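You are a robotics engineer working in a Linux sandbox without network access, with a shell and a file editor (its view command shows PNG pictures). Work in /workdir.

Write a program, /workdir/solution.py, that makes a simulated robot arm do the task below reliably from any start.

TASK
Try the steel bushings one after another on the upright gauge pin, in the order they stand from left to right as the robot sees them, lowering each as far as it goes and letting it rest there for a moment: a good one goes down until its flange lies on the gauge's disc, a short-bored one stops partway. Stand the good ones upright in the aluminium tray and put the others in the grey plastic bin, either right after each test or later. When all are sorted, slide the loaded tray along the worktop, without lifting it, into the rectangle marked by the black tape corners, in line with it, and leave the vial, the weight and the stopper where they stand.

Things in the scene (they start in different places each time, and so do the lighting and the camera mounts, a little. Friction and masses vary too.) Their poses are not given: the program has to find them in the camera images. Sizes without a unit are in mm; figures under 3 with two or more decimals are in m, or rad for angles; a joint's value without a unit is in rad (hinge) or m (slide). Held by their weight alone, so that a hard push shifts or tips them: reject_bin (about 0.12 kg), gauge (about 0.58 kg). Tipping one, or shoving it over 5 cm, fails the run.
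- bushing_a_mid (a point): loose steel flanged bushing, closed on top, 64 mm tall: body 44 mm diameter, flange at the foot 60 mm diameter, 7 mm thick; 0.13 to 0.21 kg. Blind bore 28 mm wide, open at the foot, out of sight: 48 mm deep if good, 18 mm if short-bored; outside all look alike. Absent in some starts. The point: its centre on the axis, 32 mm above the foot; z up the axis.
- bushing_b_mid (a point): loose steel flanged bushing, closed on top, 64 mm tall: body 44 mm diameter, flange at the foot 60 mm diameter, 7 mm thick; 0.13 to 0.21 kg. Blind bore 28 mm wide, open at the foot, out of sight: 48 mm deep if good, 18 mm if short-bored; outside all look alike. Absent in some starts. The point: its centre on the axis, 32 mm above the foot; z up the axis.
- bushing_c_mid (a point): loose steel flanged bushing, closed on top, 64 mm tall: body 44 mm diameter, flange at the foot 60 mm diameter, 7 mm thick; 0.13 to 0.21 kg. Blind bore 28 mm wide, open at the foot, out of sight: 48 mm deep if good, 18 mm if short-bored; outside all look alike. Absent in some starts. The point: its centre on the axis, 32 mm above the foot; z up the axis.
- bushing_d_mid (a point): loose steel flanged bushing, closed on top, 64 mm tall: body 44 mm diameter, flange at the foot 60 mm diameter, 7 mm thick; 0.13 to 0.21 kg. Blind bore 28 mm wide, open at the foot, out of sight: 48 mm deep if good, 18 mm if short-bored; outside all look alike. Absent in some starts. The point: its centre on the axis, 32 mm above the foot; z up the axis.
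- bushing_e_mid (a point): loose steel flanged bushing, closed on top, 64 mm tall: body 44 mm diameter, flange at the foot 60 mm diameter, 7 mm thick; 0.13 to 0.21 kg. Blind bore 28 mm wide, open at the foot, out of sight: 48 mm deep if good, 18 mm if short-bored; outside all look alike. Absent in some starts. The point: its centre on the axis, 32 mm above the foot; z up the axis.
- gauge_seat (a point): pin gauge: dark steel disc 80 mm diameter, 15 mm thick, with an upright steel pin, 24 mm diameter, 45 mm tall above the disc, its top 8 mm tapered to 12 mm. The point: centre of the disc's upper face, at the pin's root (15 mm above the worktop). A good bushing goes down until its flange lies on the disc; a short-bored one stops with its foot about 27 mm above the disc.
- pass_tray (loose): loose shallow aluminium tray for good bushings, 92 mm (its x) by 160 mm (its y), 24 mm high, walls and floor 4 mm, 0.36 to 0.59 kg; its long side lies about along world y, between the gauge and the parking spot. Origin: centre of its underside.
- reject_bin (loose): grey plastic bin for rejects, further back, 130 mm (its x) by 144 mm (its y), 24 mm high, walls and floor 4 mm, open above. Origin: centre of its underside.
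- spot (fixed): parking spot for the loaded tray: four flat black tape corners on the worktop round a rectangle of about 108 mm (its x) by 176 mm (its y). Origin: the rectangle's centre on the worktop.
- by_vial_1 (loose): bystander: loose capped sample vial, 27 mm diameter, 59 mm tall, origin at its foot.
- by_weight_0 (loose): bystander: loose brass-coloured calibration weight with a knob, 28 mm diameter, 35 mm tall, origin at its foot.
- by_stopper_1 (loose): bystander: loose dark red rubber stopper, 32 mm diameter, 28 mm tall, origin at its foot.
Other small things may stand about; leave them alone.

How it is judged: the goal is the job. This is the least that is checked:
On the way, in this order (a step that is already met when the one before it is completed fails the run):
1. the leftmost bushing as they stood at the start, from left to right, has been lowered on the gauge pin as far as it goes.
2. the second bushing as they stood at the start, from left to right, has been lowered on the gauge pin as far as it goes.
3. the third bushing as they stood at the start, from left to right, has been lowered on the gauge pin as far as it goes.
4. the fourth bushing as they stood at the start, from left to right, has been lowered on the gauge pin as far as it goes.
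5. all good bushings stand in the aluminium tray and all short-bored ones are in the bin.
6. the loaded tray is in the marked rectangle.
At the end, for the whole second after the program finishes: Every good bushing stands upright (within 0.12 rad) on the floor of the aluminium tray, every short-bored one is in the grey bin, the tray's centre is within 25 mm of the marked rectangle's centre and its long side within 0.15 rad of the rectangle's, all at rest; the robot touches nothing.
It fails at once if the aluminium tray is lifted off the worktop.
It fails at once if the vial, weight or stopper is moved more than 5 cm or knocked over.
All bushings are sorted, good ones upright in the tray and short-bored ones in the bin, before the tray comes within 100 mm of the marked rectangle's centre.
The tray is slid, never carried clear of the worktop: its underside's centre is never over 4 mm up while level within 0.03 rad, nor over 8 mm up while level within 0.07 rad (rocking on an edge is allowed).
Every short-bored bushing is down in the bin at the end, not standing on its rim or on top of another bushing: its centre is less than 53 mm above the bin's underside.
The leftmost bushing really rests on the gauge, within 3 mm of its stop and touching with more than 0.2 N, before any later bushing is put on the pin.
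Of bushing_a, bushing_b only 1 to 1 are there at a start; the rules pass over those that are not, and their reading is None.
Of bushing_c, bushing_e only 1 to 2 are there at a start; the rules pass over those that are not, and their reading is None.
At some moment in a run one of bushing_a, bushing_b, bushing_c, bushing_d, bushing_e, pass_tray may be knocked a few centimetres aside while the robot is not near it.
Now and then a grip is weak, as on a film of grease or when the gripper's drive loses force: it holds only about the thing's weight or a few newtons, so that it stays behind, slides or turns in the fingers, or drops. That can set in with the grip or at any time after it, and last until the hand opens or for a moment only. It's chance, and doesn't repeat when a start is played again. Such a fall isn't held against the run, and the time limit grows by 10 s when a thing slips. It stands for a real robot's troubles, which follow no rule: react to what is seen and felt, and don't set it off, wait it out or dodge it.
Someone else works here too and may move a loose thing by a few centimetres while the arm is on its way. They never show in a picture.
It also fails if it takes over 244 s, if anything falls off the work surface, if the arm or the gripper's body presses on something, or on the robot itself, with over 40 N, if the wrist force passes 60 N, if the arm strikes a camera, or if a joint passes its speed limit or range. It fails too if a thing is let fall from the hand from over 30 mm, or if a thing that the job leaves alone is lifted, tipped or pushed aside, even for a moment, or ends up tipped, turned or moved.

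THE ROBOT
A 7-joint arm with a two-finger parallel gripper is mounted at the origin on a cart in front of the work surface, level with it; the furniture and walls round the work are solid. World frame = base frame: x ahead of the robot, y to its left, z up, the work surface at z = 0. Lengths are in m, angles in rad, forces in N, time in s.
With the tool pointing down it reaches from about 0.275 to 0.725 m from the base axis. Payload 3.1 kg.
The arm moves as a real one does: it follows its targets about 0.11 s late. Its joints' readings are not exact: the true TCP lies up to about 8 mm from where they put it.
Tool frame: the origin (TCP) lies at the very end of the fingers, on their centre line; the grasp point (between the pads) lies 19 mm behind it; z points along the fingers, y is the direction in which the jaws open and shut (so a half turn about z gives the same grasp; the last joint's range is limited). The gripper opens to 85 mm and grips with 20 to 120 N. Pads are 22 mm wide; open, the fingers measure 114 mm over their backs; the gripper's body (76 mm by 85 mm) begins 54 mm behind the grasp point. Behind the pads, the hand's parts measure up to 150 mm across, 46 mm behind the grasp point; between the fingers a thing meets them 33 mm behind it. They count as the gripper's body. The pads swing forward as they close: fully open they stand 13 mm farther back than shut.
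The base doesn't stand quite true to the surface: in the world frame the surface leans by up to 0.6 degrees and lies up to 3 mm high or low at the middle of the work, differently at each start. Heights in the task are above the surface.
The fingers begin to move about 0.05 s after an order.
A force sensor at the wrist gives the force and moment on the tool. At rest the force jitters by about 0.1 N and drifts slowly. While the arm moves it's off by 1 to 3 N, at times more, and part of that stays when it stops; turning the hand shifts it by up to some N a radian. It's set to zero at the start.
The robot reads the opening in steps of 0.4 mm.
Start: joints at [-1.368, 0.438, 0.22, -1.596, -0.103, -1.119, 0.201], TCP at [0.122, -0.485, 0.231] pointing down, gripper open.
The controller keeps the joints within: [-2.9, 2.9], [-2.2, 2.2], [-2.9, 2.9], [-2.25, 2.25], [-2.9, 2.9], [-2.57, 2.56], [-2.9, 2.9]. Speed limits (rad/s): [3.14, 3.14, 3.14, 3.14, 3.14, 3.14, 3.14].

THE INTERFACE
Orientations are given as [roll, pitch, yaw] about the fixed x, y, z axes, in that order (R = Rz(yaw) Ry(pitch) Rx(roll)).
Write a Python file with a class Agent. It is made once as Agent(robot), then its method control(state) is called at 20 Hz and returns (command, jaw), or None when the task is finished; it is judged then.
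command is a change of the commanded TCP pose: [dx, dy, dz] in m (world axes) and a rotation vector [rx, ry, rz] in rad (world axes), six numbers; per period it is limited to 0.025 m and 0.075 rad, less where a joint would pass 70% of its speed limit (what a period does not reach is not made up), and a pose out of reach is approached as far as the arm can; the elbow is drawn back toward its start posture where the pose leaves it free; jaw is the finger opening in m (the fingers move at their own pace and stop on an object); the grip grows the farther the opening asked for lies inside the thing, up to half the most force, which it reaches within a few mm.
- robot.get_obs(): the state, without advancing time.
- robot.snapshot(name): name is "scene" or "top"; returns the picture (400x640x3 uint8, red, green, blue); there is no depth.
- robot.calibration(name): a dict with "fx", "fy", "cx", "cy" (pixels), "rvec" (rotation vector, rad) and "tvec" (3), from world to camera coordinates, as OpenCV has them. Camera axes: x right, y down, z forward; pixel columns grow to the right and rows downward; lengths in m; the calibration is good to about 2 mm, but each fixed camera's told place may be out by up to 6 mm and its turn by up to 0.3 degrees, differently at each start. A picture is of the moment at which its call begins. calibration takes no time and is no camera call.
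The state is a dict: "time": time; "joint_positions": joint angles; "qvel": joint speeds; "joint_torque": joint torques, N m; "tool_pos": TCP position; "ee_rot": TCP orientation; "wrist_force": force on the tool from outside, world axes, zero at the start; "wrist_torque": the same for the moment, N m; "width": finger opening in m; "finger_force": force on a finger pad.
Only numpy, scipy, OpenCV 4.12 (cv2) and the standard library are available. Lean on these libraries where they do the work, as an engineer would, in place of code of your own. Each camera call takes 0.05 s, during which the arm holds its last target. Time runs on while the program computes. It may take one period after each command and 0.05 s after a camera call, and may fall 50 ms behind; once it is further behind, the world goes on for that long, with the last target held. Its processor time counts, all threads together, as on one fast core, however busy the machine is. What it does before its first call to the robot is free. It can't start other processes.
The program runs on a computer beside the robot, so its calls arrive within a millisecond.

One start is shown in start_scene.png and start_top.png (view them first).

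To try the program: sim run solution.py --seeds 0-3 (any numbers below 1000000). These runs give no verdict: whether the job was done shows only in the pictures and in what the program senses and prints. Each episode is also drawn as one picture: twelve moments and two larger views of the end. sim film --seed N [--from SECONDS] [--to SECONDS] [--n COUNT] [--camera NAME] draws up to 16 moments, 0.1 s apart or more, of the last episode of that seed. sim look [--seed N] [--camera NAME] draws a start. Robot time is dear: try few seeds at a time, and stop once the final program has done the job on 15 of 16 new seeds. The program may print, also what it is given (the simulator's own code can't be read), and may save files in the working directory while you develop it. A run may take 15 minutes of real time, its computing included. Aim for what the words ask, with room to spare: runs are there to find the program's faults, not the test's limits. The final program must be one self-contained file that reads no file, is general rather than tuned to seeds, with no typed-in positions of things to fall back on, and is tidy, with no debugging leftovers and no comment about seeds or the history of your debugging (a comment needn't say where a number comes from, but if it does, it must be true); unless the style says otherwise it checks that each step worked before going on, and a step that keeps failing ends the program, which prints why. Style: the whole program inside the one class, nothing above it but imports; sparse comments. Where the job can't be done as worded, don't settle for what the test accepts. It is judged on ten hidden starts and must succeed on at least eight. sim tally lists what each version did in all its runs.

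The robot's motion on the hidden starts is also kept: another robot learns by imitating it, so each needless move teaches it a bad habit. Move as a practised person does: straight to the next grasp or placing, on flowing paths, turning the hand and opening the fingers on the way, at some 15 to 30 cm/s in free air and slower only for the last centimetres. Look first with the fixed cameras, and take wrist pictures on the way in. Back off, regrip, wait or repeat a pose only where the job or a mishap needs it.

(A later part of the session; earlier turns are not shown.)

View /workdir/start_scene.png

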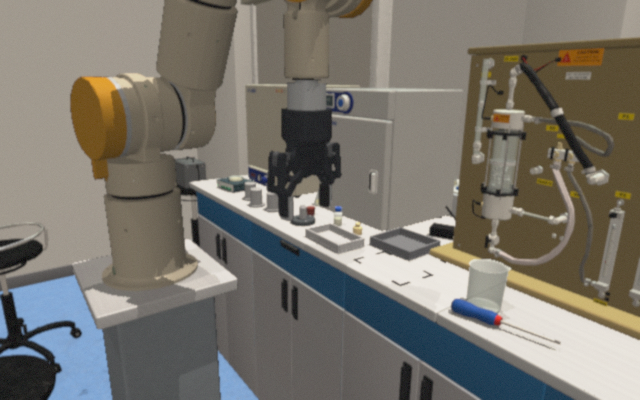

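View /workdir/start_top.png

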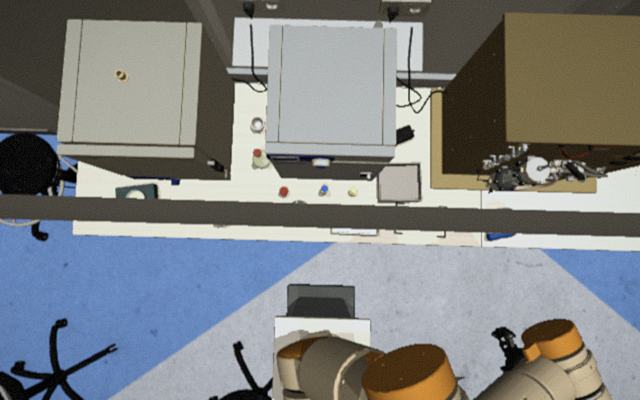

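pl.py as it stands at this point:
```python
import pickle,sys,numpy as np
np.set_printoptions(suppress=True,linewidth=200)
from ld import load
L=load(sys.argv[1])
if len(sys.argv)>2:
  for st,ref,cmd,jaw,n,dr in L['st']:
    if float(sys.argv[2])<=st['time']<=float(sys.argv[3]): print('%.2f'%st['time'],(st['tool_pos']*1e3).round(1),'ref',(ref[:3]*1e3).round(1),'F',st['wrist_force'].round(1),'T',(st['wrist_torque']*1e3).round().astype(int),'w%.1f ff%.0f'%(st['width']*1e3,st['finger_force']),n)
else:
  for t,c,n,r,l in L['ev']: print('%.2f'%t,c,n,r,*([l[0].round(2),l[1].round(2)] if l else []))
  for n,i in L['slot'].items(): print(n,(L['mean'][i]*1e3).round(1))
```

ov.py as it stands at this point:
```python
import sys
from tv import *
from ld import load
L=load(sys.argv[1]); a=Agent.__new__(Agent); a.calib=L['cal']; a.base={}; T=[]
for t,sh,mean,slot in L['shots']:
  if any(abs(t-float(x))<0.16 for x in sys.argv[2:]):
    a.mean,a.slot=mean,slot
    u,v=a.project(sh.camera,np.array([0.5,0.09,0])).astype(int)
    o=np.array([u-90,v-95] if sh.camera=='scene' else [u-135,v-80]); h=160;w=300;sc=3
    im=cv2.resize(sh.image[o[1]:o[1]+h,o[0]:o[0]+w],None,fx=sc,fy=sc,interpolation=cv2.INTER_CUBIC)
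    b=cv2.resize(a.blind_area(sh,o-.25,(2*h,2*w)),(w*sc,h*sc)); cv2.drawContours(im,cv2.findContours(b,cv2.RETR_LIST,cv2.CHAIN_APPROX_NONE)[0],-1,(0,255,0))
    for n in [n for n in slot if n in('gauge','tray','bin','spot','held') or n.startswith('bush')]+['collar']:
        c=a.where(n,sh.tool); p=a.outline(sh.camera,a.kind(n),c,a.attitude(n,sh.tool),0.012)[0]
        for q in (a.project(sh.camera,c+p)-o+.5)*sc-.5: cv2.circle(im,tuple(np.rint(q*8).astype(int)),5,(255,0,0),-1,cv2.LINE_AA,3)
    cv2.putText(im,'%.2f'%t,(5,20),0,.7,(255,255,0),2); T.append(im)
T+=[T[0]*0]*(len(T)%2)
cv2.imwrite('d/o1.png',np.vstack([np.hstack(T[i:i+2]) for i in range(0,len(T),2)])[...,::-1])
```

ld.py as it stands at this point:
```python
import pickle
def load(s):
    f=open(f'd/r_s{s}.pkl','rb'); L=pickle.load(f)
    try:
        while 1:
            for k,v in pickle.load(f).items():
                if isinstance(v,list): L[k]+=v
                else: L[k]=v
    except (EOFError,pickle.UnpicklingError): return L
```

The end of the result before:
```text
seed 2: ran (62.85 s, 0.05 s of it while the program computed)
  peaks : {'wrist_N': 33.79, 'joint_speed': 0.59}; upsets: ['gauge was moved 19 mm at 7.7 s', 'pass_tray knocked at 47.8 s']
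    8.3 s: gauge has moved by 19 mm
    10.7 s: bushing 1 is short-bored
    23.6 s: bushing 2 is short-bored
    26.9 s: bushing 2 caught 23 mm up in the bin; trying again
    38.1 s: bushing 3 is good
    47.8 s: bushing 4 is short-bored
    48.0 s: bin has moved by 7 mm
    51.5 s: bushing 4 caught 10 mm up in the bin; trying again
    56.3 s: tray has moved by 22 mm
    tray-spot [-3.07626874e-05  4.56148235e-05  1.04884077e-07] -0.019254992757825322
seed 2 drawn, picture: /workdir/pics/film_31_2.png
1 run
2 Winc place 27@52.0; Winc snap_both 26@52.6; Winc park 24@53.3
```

View /workdir/pics/film_31_2.png

View /workdir/d/o.png

```bash
cd /workdir; python3 pl.py 2 | grep -e bin -e tray; python3 pl.py 2 25.6 28.4;  python3 ov.py 2 23.35 26.1 47.55 50.6 56.2 61.55;python3 -c "
from ld import load
print([round(s[0],2) for s in load(2)['shots']])"
```

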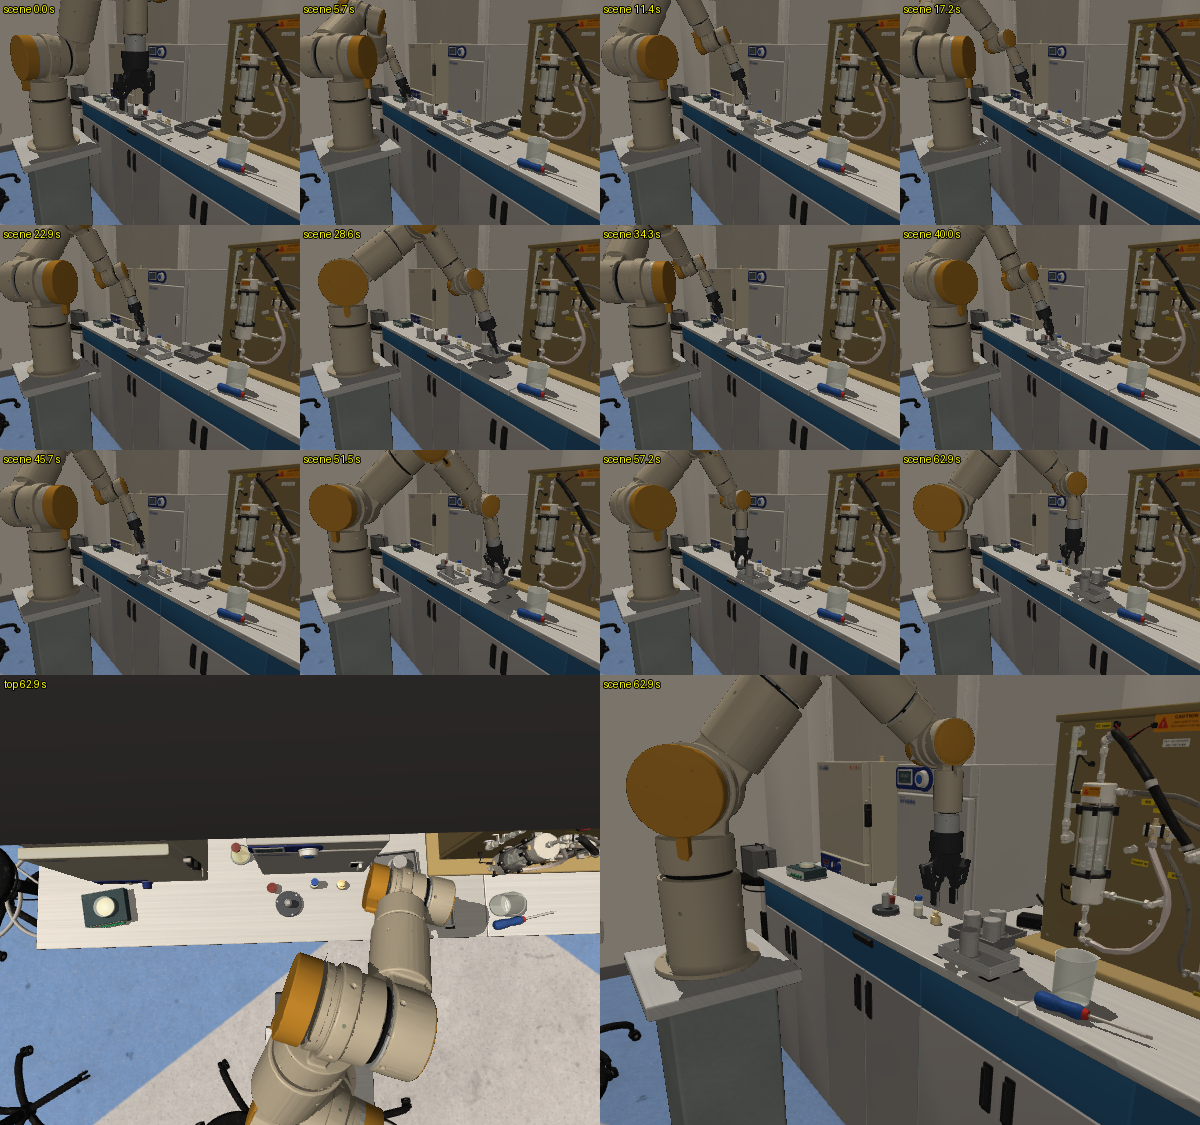

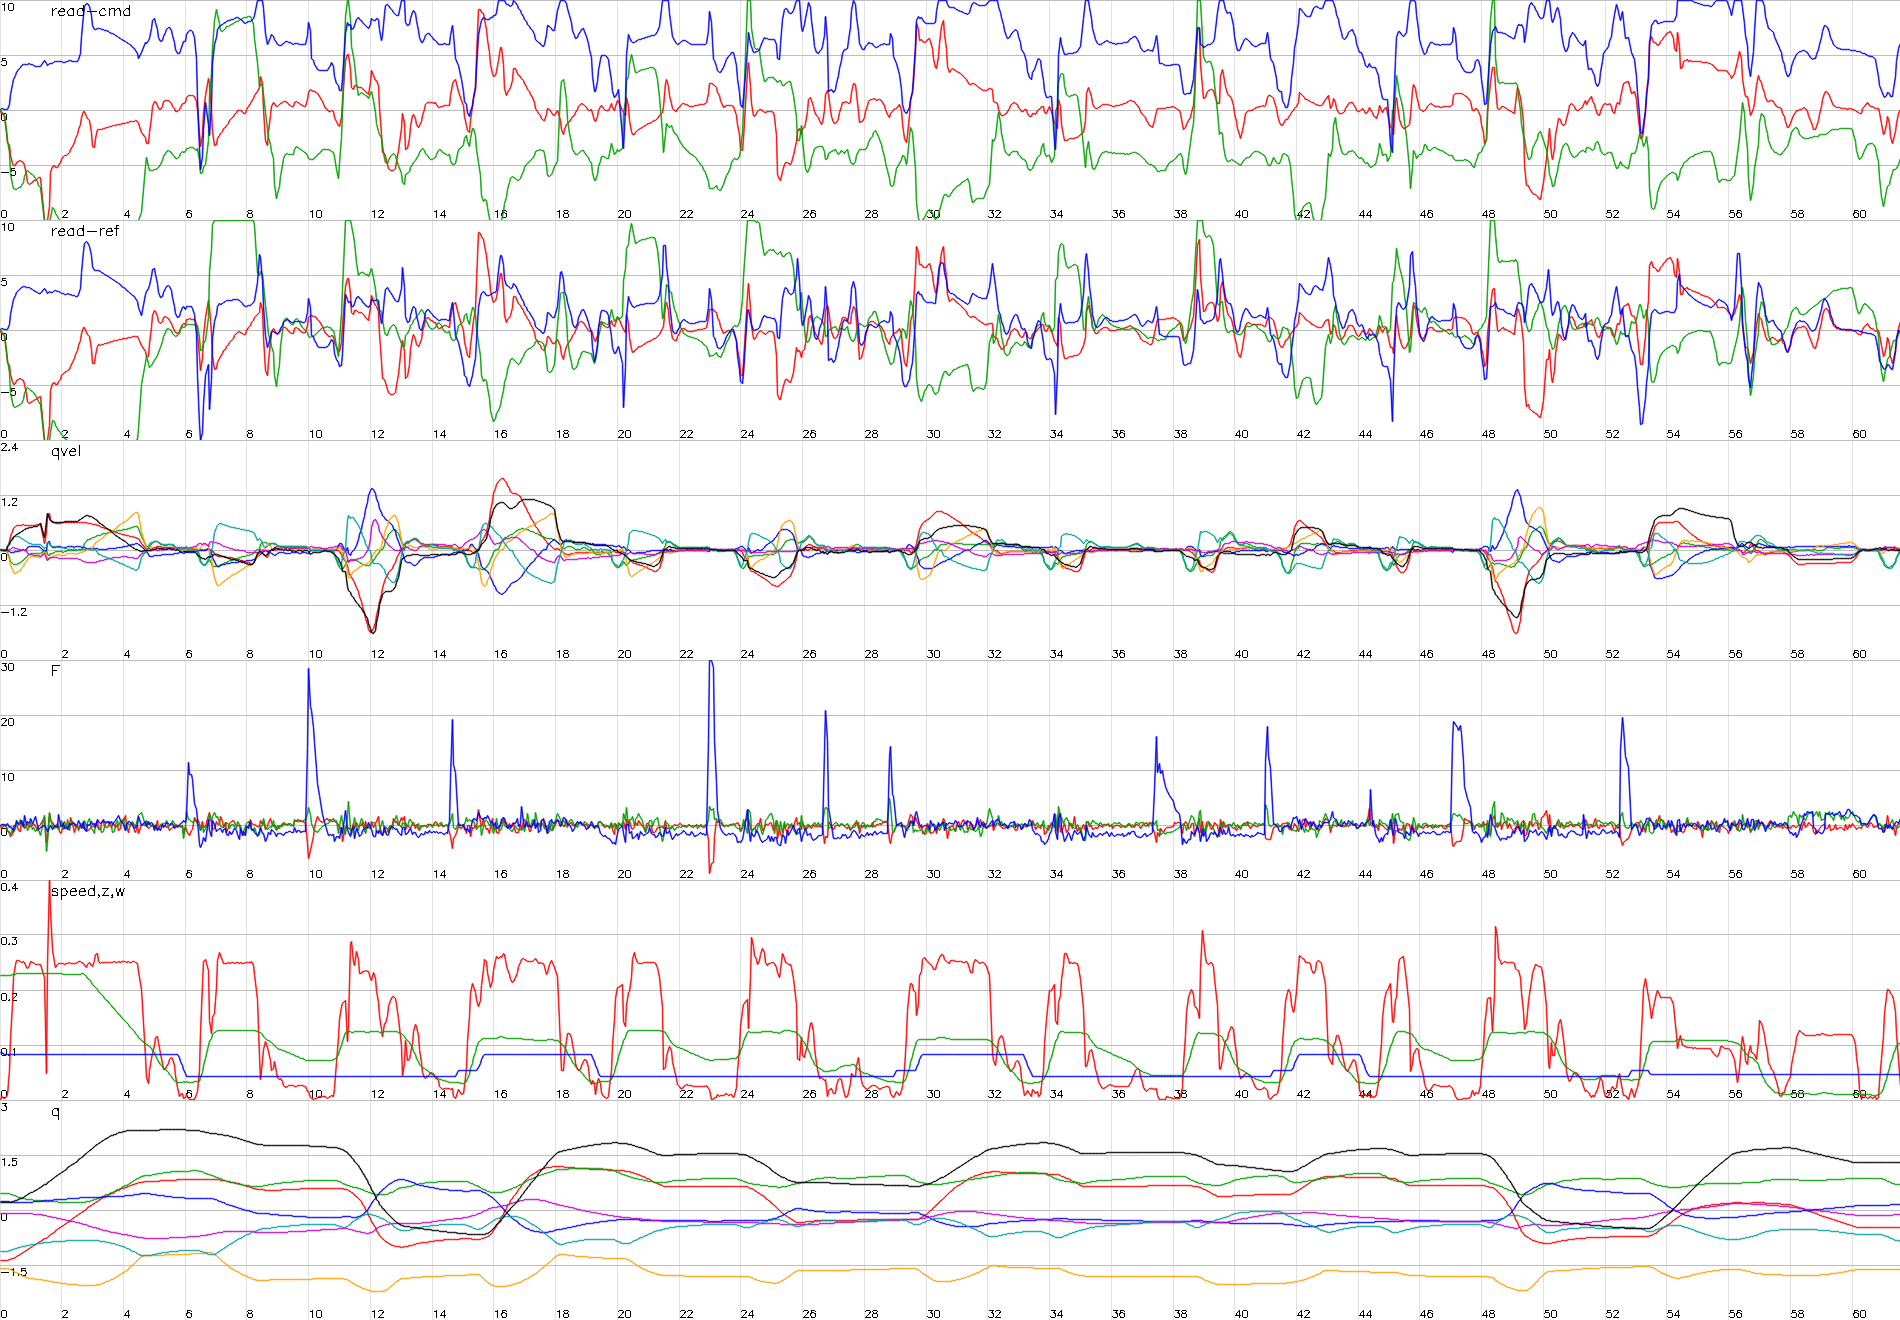

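```text
1.80 scene bin True [0.09 0.31 0.02] [14.7   5.24  0.1 ]
1.95 scene tray True [ 0.28 -0.19 -0.  ] [14.06  4.91  0.1 ]
2.15 top bin True [2.16 1.6  0.04] [1.04 1.   0.02]
2.15 top tray True [-0.59  1.38  0.02] [0.99 0.78 0.02]
10.90 scene bin True [-0.27 -0.22 -0.01] [3.04 1.13 0.06]
10.90 top bin True [1.36 0.57 0.03] [0.84 0.8  0.02]
13.00 scene bin True [ 0.44  0.06 -0.  ] [3.02 1.11 0.06]
23.90 scene bin True [-0.77 -0.15 -0.01] [3.02 1.11 0.06]
23.90 top bin True [0.71 0.11 0.04] [0.8  0.75 0.02]
25.80 scene bin True [-0.08  0.23 -0.  ] [2.97 1.09 0.06]
38.35 scene tray True [ 0.33  0.11 -0.  ] [2.84 1.03 0.06]
38.35 top tray True [0.09 1.12 0.01] [0.86 0.69 0.02]
39.45 scene tray True [-0.26 -0.26 -0.01] [2.84 1.03 0.06]
48.00 scene bin True [-0.44 -0.09  0.01] [2.99 1.1  0.06]
48.00 top bin True [1.45 0.19 0.03] [0.76 0.74 0.02]
50.10 scene bin True [-0.75  0.07 -0.01] [2.97 1.09 0.06]
56.30 scene tray True [ 0.28 -0.05 -0.01] [2.81 1.02 0.06]
56.30 top tray True [0.26 0.63 0.02] [0.88 0.72 0.02]
60.60 scene tray True [ 0.03 -0.24 -0.02] [3.34 1.37 0.06]
60.60 top tray False
bin [ 602.  -256.7   69.2]
tray [ 485.2 -341.9  -10.7]
25.60 [ 555.  -260.4  125.6] ref [ 577.2 -287.7  121.1] F [-0.4 -0.1 -1.1] T [312 363  -3] w42.6 ff63 sort/place/hover/wait
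25.65 [ 562.8 -269.6  125.4] ref [ 581.2 -292.3  119.6] F [ 0.2  0.2 -0.9] T [281 335   8] w42.6 ff63 sort/place/hover/snap/snap
25.70 [ 569.9 -278.   125.1] ref [ 584.3 -295.9  114.8] F [-0.2 -0.7 -0.1] T [248 301  -1] w42.6 ff63 sort/place/track/search
25.80 [ 580.8 -291.3  122.6] ref [ 584.4 -296.2  112. ] F [ 1.3 -1.7 -1.7] T [149 148   8] w42.6 ff63 sort/place/lower
25.85 [ 582.3 -294.2  120.8] ref [ 584.2 -296.2  109. ] F [ 0.1 -1.3 -0.9] T [185 304 -28] w42.6 ff63 sort/place/lower
25.90 [ 582.5 -294.2  117.2] ref [ 583.9 -296.1  105.4] F [ 0.4 -1.5 -0.6] T [173 274 -11] w42.6 ff63 sort/place/lower
25.95 [ 581.9 -292.8  111.7] ref [ 583.5 -296.1  101. ] F [-0.9  1.7 -3.1] T [501 441  39] w42.6 ff63 sort/place/lower
26.00 [ 582.2 -294.   107.9] ref [ 583.1 -296.    95.5] F [ 0.6  0.  -2. ] T [345 325  19] w42.6 ff63 sort/place/lower
26.05 [ 582.  -296.   104.6] ref [ 582.8 -296.    89.2] F [-0.8 -0.  -1.2] T [237 367 -21] w42.6 ff63 sort/place/lower
26.10 [ 582.1 -296.9  100.3] ref [ 582.6 -296.    82.5] F [-0.7 -0.6 -0.6] T [284 383 -10] w42.6 ff63 sort/place/lower
26.15 [ 582.9 -297.2   95.5] ref [ 582.6 -296.    76.3] F [-0.6  0.  -1.9] T [285 368  -4] w42.6 ff63 sort/place/lower
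26.20 [ 583.7 -297.1   89.6] ref [ 582.6 -296.    71. ] F [-0.1  0.  -1.8] T [288 319   5] w42.6 ff63 sort/place/lower
26.25 [ 583.9 -296.5   82.7] ref [ 582.6 -296.    66.8] F [-0.5 -0.4 -1.6] T [312 333   3] w42.6 ff63 sort/place/lower
26.30 [ 583.5 -295.9   75.7] ref [ 582.6 -296.    63.5] F [-0.7 -0.  -2.3] T [327 364  10] w42.6 ff63 sort/place/lower
26.35 [ 582.9 -295.3   69.6] ref [ 582.6 -296.    60.7] F [ 0.   0.2 -2.9] T [341 390   9] w42.6 ff63 sort/place/lower
26.40 [ 582.4 -294.9   64.9] ref [ 582.5 -296.    58.2] F [-0.3  0.4 -2.6] T [343 392   9] w42.6 ff63 sort/place/lower
26.45 [ 582.  -294.8   61.5] ref [ 582.5 -296.    55.7] F [-0.3 -0.2 -2.5] T [339 374  10] w42.6 ff63 sort/place/lower
26.50 [ 581.8 -294.8   59.2] ref [ 582.4 -296.1   53.3] F [-0.3  0.4 -1.9] T [326 365  -5] w42.6 ff63 sort/place/lower
26.55 [ 581.6 -294.9   57.3] ref [ 582.2 -296.4   51. ] F [-0.1 -0.2 -2. ] T [316 352   8] w42.6 ff63 sort/place/lower
26.60 [ 581.2 -295.1   55.3] ref [ 581.8 -297.    48.8] F [-0.5  0.3 -1.9] T [334 393   7] w42.6 ff63 sort/place/lower
26.65 [ 581.3 -295.4   53.4] ref [ 581.3 -297.6   46.7] F [-0.1  0.  -1.6] T [317 379   5] w42.6 ff63 sort/place/lower
26.70 [ 582.3 -296.4   52.2] ref [ 581.3 -297.6   55.2] F [-3.4  2.6 13.3] T [ 30 692 -85] w42.6 ff64 sort/place/lower/wait
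26.75 [ 583.4 -297.8   51.9] ref [ 581.3 -297.6   55.2] F [-2.1  3.2 20.7] T [157 347 -23] w42.6 ff65 sort/place/lower/wait
26.80 [ 583.5 -298.1   51.8] ref [ 581.3 -297.6   55.2] F [-2.2  3.1 15.3] T [265 491  -9] w42.6 ff64 sort/place/snap/snap
26.85 [ 583.2 -297.7   52.4] ref [ 581.3 -297.6   55.7] F [ 0.6 -0.7  3.2] T [-36 124  51] w42.6 ff63 sort/place/arrive
26.95 [ 581.2 -297.5   52.8] ref [ 581.3 -297.6   56.4] F [-0.2 -0.2 -0. ] T [224 247  23] w42.6 ff63 sort/place/arrive/wait
27.00 [ 580.6 -297.4   52.9] ref [ 581.3 -297.6   57.6] F [-0.8  0.1 -2.5] T [311 407 -13] w42.6 ff63 sort/place/arrive/wait
27.05 [ 580.6 -297.3   53.5] ref [ 581.3 -297.6   58.9] F [-0.1  0.4 -2.4] T [350 377   7] w42.6 ff63 sort/place/arrive/wait
27.10 [ 580.7 -297.5   54.8] ref [ 581.3 -297.6   60. ] F [-0.1  0.5 -2.5] T [325 365   8] w42.6 ff63 sort/place/arrive/wait
27.15 [ 581.  -297.8   56.7] ref [ 581.3 -297.6   60.8] F [-0.1 -0.1 -2.3] T [308 367  -1] w42.6 ff63 sort/place/arrive/wait
27.20 [ 581.5 -297.7   58.6] ref [ 581.3 -297.6   61.1] F [-0.  -0.3 -2.5] T [306 362   2] w42.6 ff63 sort/place/arrive/wait
27.25 [ 582.1 -297.5   60.3] ref [ 581.3 -297.6   61.2] F [ 0.3  0.3 -2.2] T [335 348  21] w42.6 ff63 sort/place/arrive/wait
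27.30 [ 582.4 -297.5   61.6] ref [ 581.5 -297.6   61.2] F [ 0.1  0.1 -1.7] T [322 337   9] w42.6 ff63 sort/place/lower
27.35 [ 582.4 -297.7   62.2] ref [ 582.  -297.4   61.2] F [-0.3 -0.1 -1.8] T [300 352  -2] w42.6 ff63 sort/place/lower
27.40 [ 582.5 -297.5   62.1] ref [ 583. -297.   61.] F [-0.5 -0.1 -1.7] T [301 362  -4] w42.6 ff63 sort/place/lower
27.45 [ 582.5 -297.2   61.9] ref [ 584.4 -296.5   60.7] F [-0.6  0.3 -2.4] T [359 395   1] w42.6 ff63 sort/place/lower
27.50 [ 583.  -297.4   62.4] ref [ 585.9 -295.9   60. ] F [-0.3 -0.  -2.3] T [329 402  -2] w42.6 ff63 sort/place/lower
27.55 [ 584.2 -297.6   63.2] ref [ 587.  -295.5   59. ] F [-1.1 -0.5 -2.1] T [284 419 -11] w42.6 ff63 sort/place/lower
27.60 [ 586.4 -297.2   64.2] ref [ 587.7 -295.2   57.7] F [-0.6 -0.7 -1.5] T [283 359  -2] w42.6 ff63 sort/place/lower
27.65 [ 588.5 -296.8   64. ] ref [ 588.  -295.1   56.3] F [-0.1 -0.5 -1. ] T [295 293  22] w42.6 ff63 sort/place/lower
27.70 [ 589.2 -296.1   62.1] ref [ 588.  -295.1   54.8] F [ 0.5 -0.2 -1.2] T [298 294  13] w42.6 ff63 sort/place/lower
27.75 [ 588.5 -295.3   59.2] ref [ 587.9 -295.2   53.3] F [ 0.3  0.8 -1.6] T [313 308  19] w42.6 ff63 sort/place/lower
27.80 [ 586.6 -294.7   55.9] ref [ 587.8 -295.4   51.9] F [ 0.5 -0.7 -2.1] T [343 378   8] w42.6 ff63 sort/place/lower
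27.85 [ 585.3 -294.6   53.1] ref [ 587.6 -295.7   50.5] F [-1.5 -0.2 -2.5] T [354 450 -21] w42.6 ff63 sort/place/lower
27.90 [ 585.4 -294.8   51.3] ref [ 587.3 -296.2   49.1] F [-0.   0.1 -1.6] T [315 359   9] w42.6 ff63 sort/place/lower
27.95 [ 585.6 -295.1   50. ] ref [ 587.  -296.8   47.8] F [-0.4  0.4 -1.9] T [331 384  -4] w42.6 ff63 sort/place/lower
28.00 [ 586.1 -295.6   49. ] ref [ 586.6 -297.4   46.5] F [ 0.2  0.3 -2.1] T [326 364   9] w42.6 ff63 sort/place/lower
28.05 [ 586.6 -296.1   48.2] ref [ 586.2 -298.    45.2] F [-0.4 -0.6 -1.9] T [302 348  -4] w42.6 ff63 sort/place/lower
28.10 [ 586.9 -296.5   47.4] ref [ 585.8 -298.6   44. ] F [-0.2  0.  -1.3] T [308 346  -2] w42.6 ff63 sort/place/lower
28.15 [ 587.  -296.7   46.4] ref [ 585.5 -299.    42.8] F [-0.2 -0.2 -1.8] T [317 348  -3] w42.6 ff63 sort/place/lower
28.20 [ 586.8 -297.    45.2] ref [ 585.3 -299.3   41.6] F [-0.2 -0.1 -1.5] T [304 365   5] w42.6 ff63 sort/place/lower
28.25 [ 586.5 -297.3   43.9] ref [ 585.2 -299.5   40.5] F [ 0.4 -0.4 -1.9] T [314 380   4] w42.6 ff63 sort/place/lower
28.30 [ 586.2 -297.5   42.7] ref [ 585.2 -299.6   39.5] F [-0.3  0.6 -1.4] T [453 358  44] w42.6 ff63 sort/place/lower
28.35 [ 585.9 -297.7   41.4] ref [ 585.2 -299.6   38.5] F [-0.2  0.7 -1.2] T [495 364  56] w42.6 ff63 sort/place/lower
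28.40 [ 585.7 -298.2   40.4] ref [ 585.2 -299.6   37.5] F [ 0.2  1.1 -1.7] T [472 370  51] w42.6 ff63 sort/place/lower
[0.1, 1.35, 4.55, 4.65, 6.7, 8.3, 10.4, 10.5, 11.15, 12.95, 14.8, 14.9, 18.0, 18.1, 20.1, 21.4, 23.4, 23.5, 24.15, 25.75, 26.9, 29.0, 29.1, 32.0, 32.1, 34.1, 35.05, 37.85, 37.95, 38.75, 39.4, 41.2, 41.3, 42.9, 43.0, 45.0, 45.6, 47.5, 47.6, 48.25, 50.05, 51.5, 52.7, 52.8, 52.9, 56.15, 56.25, 60.45, 60.55]
```

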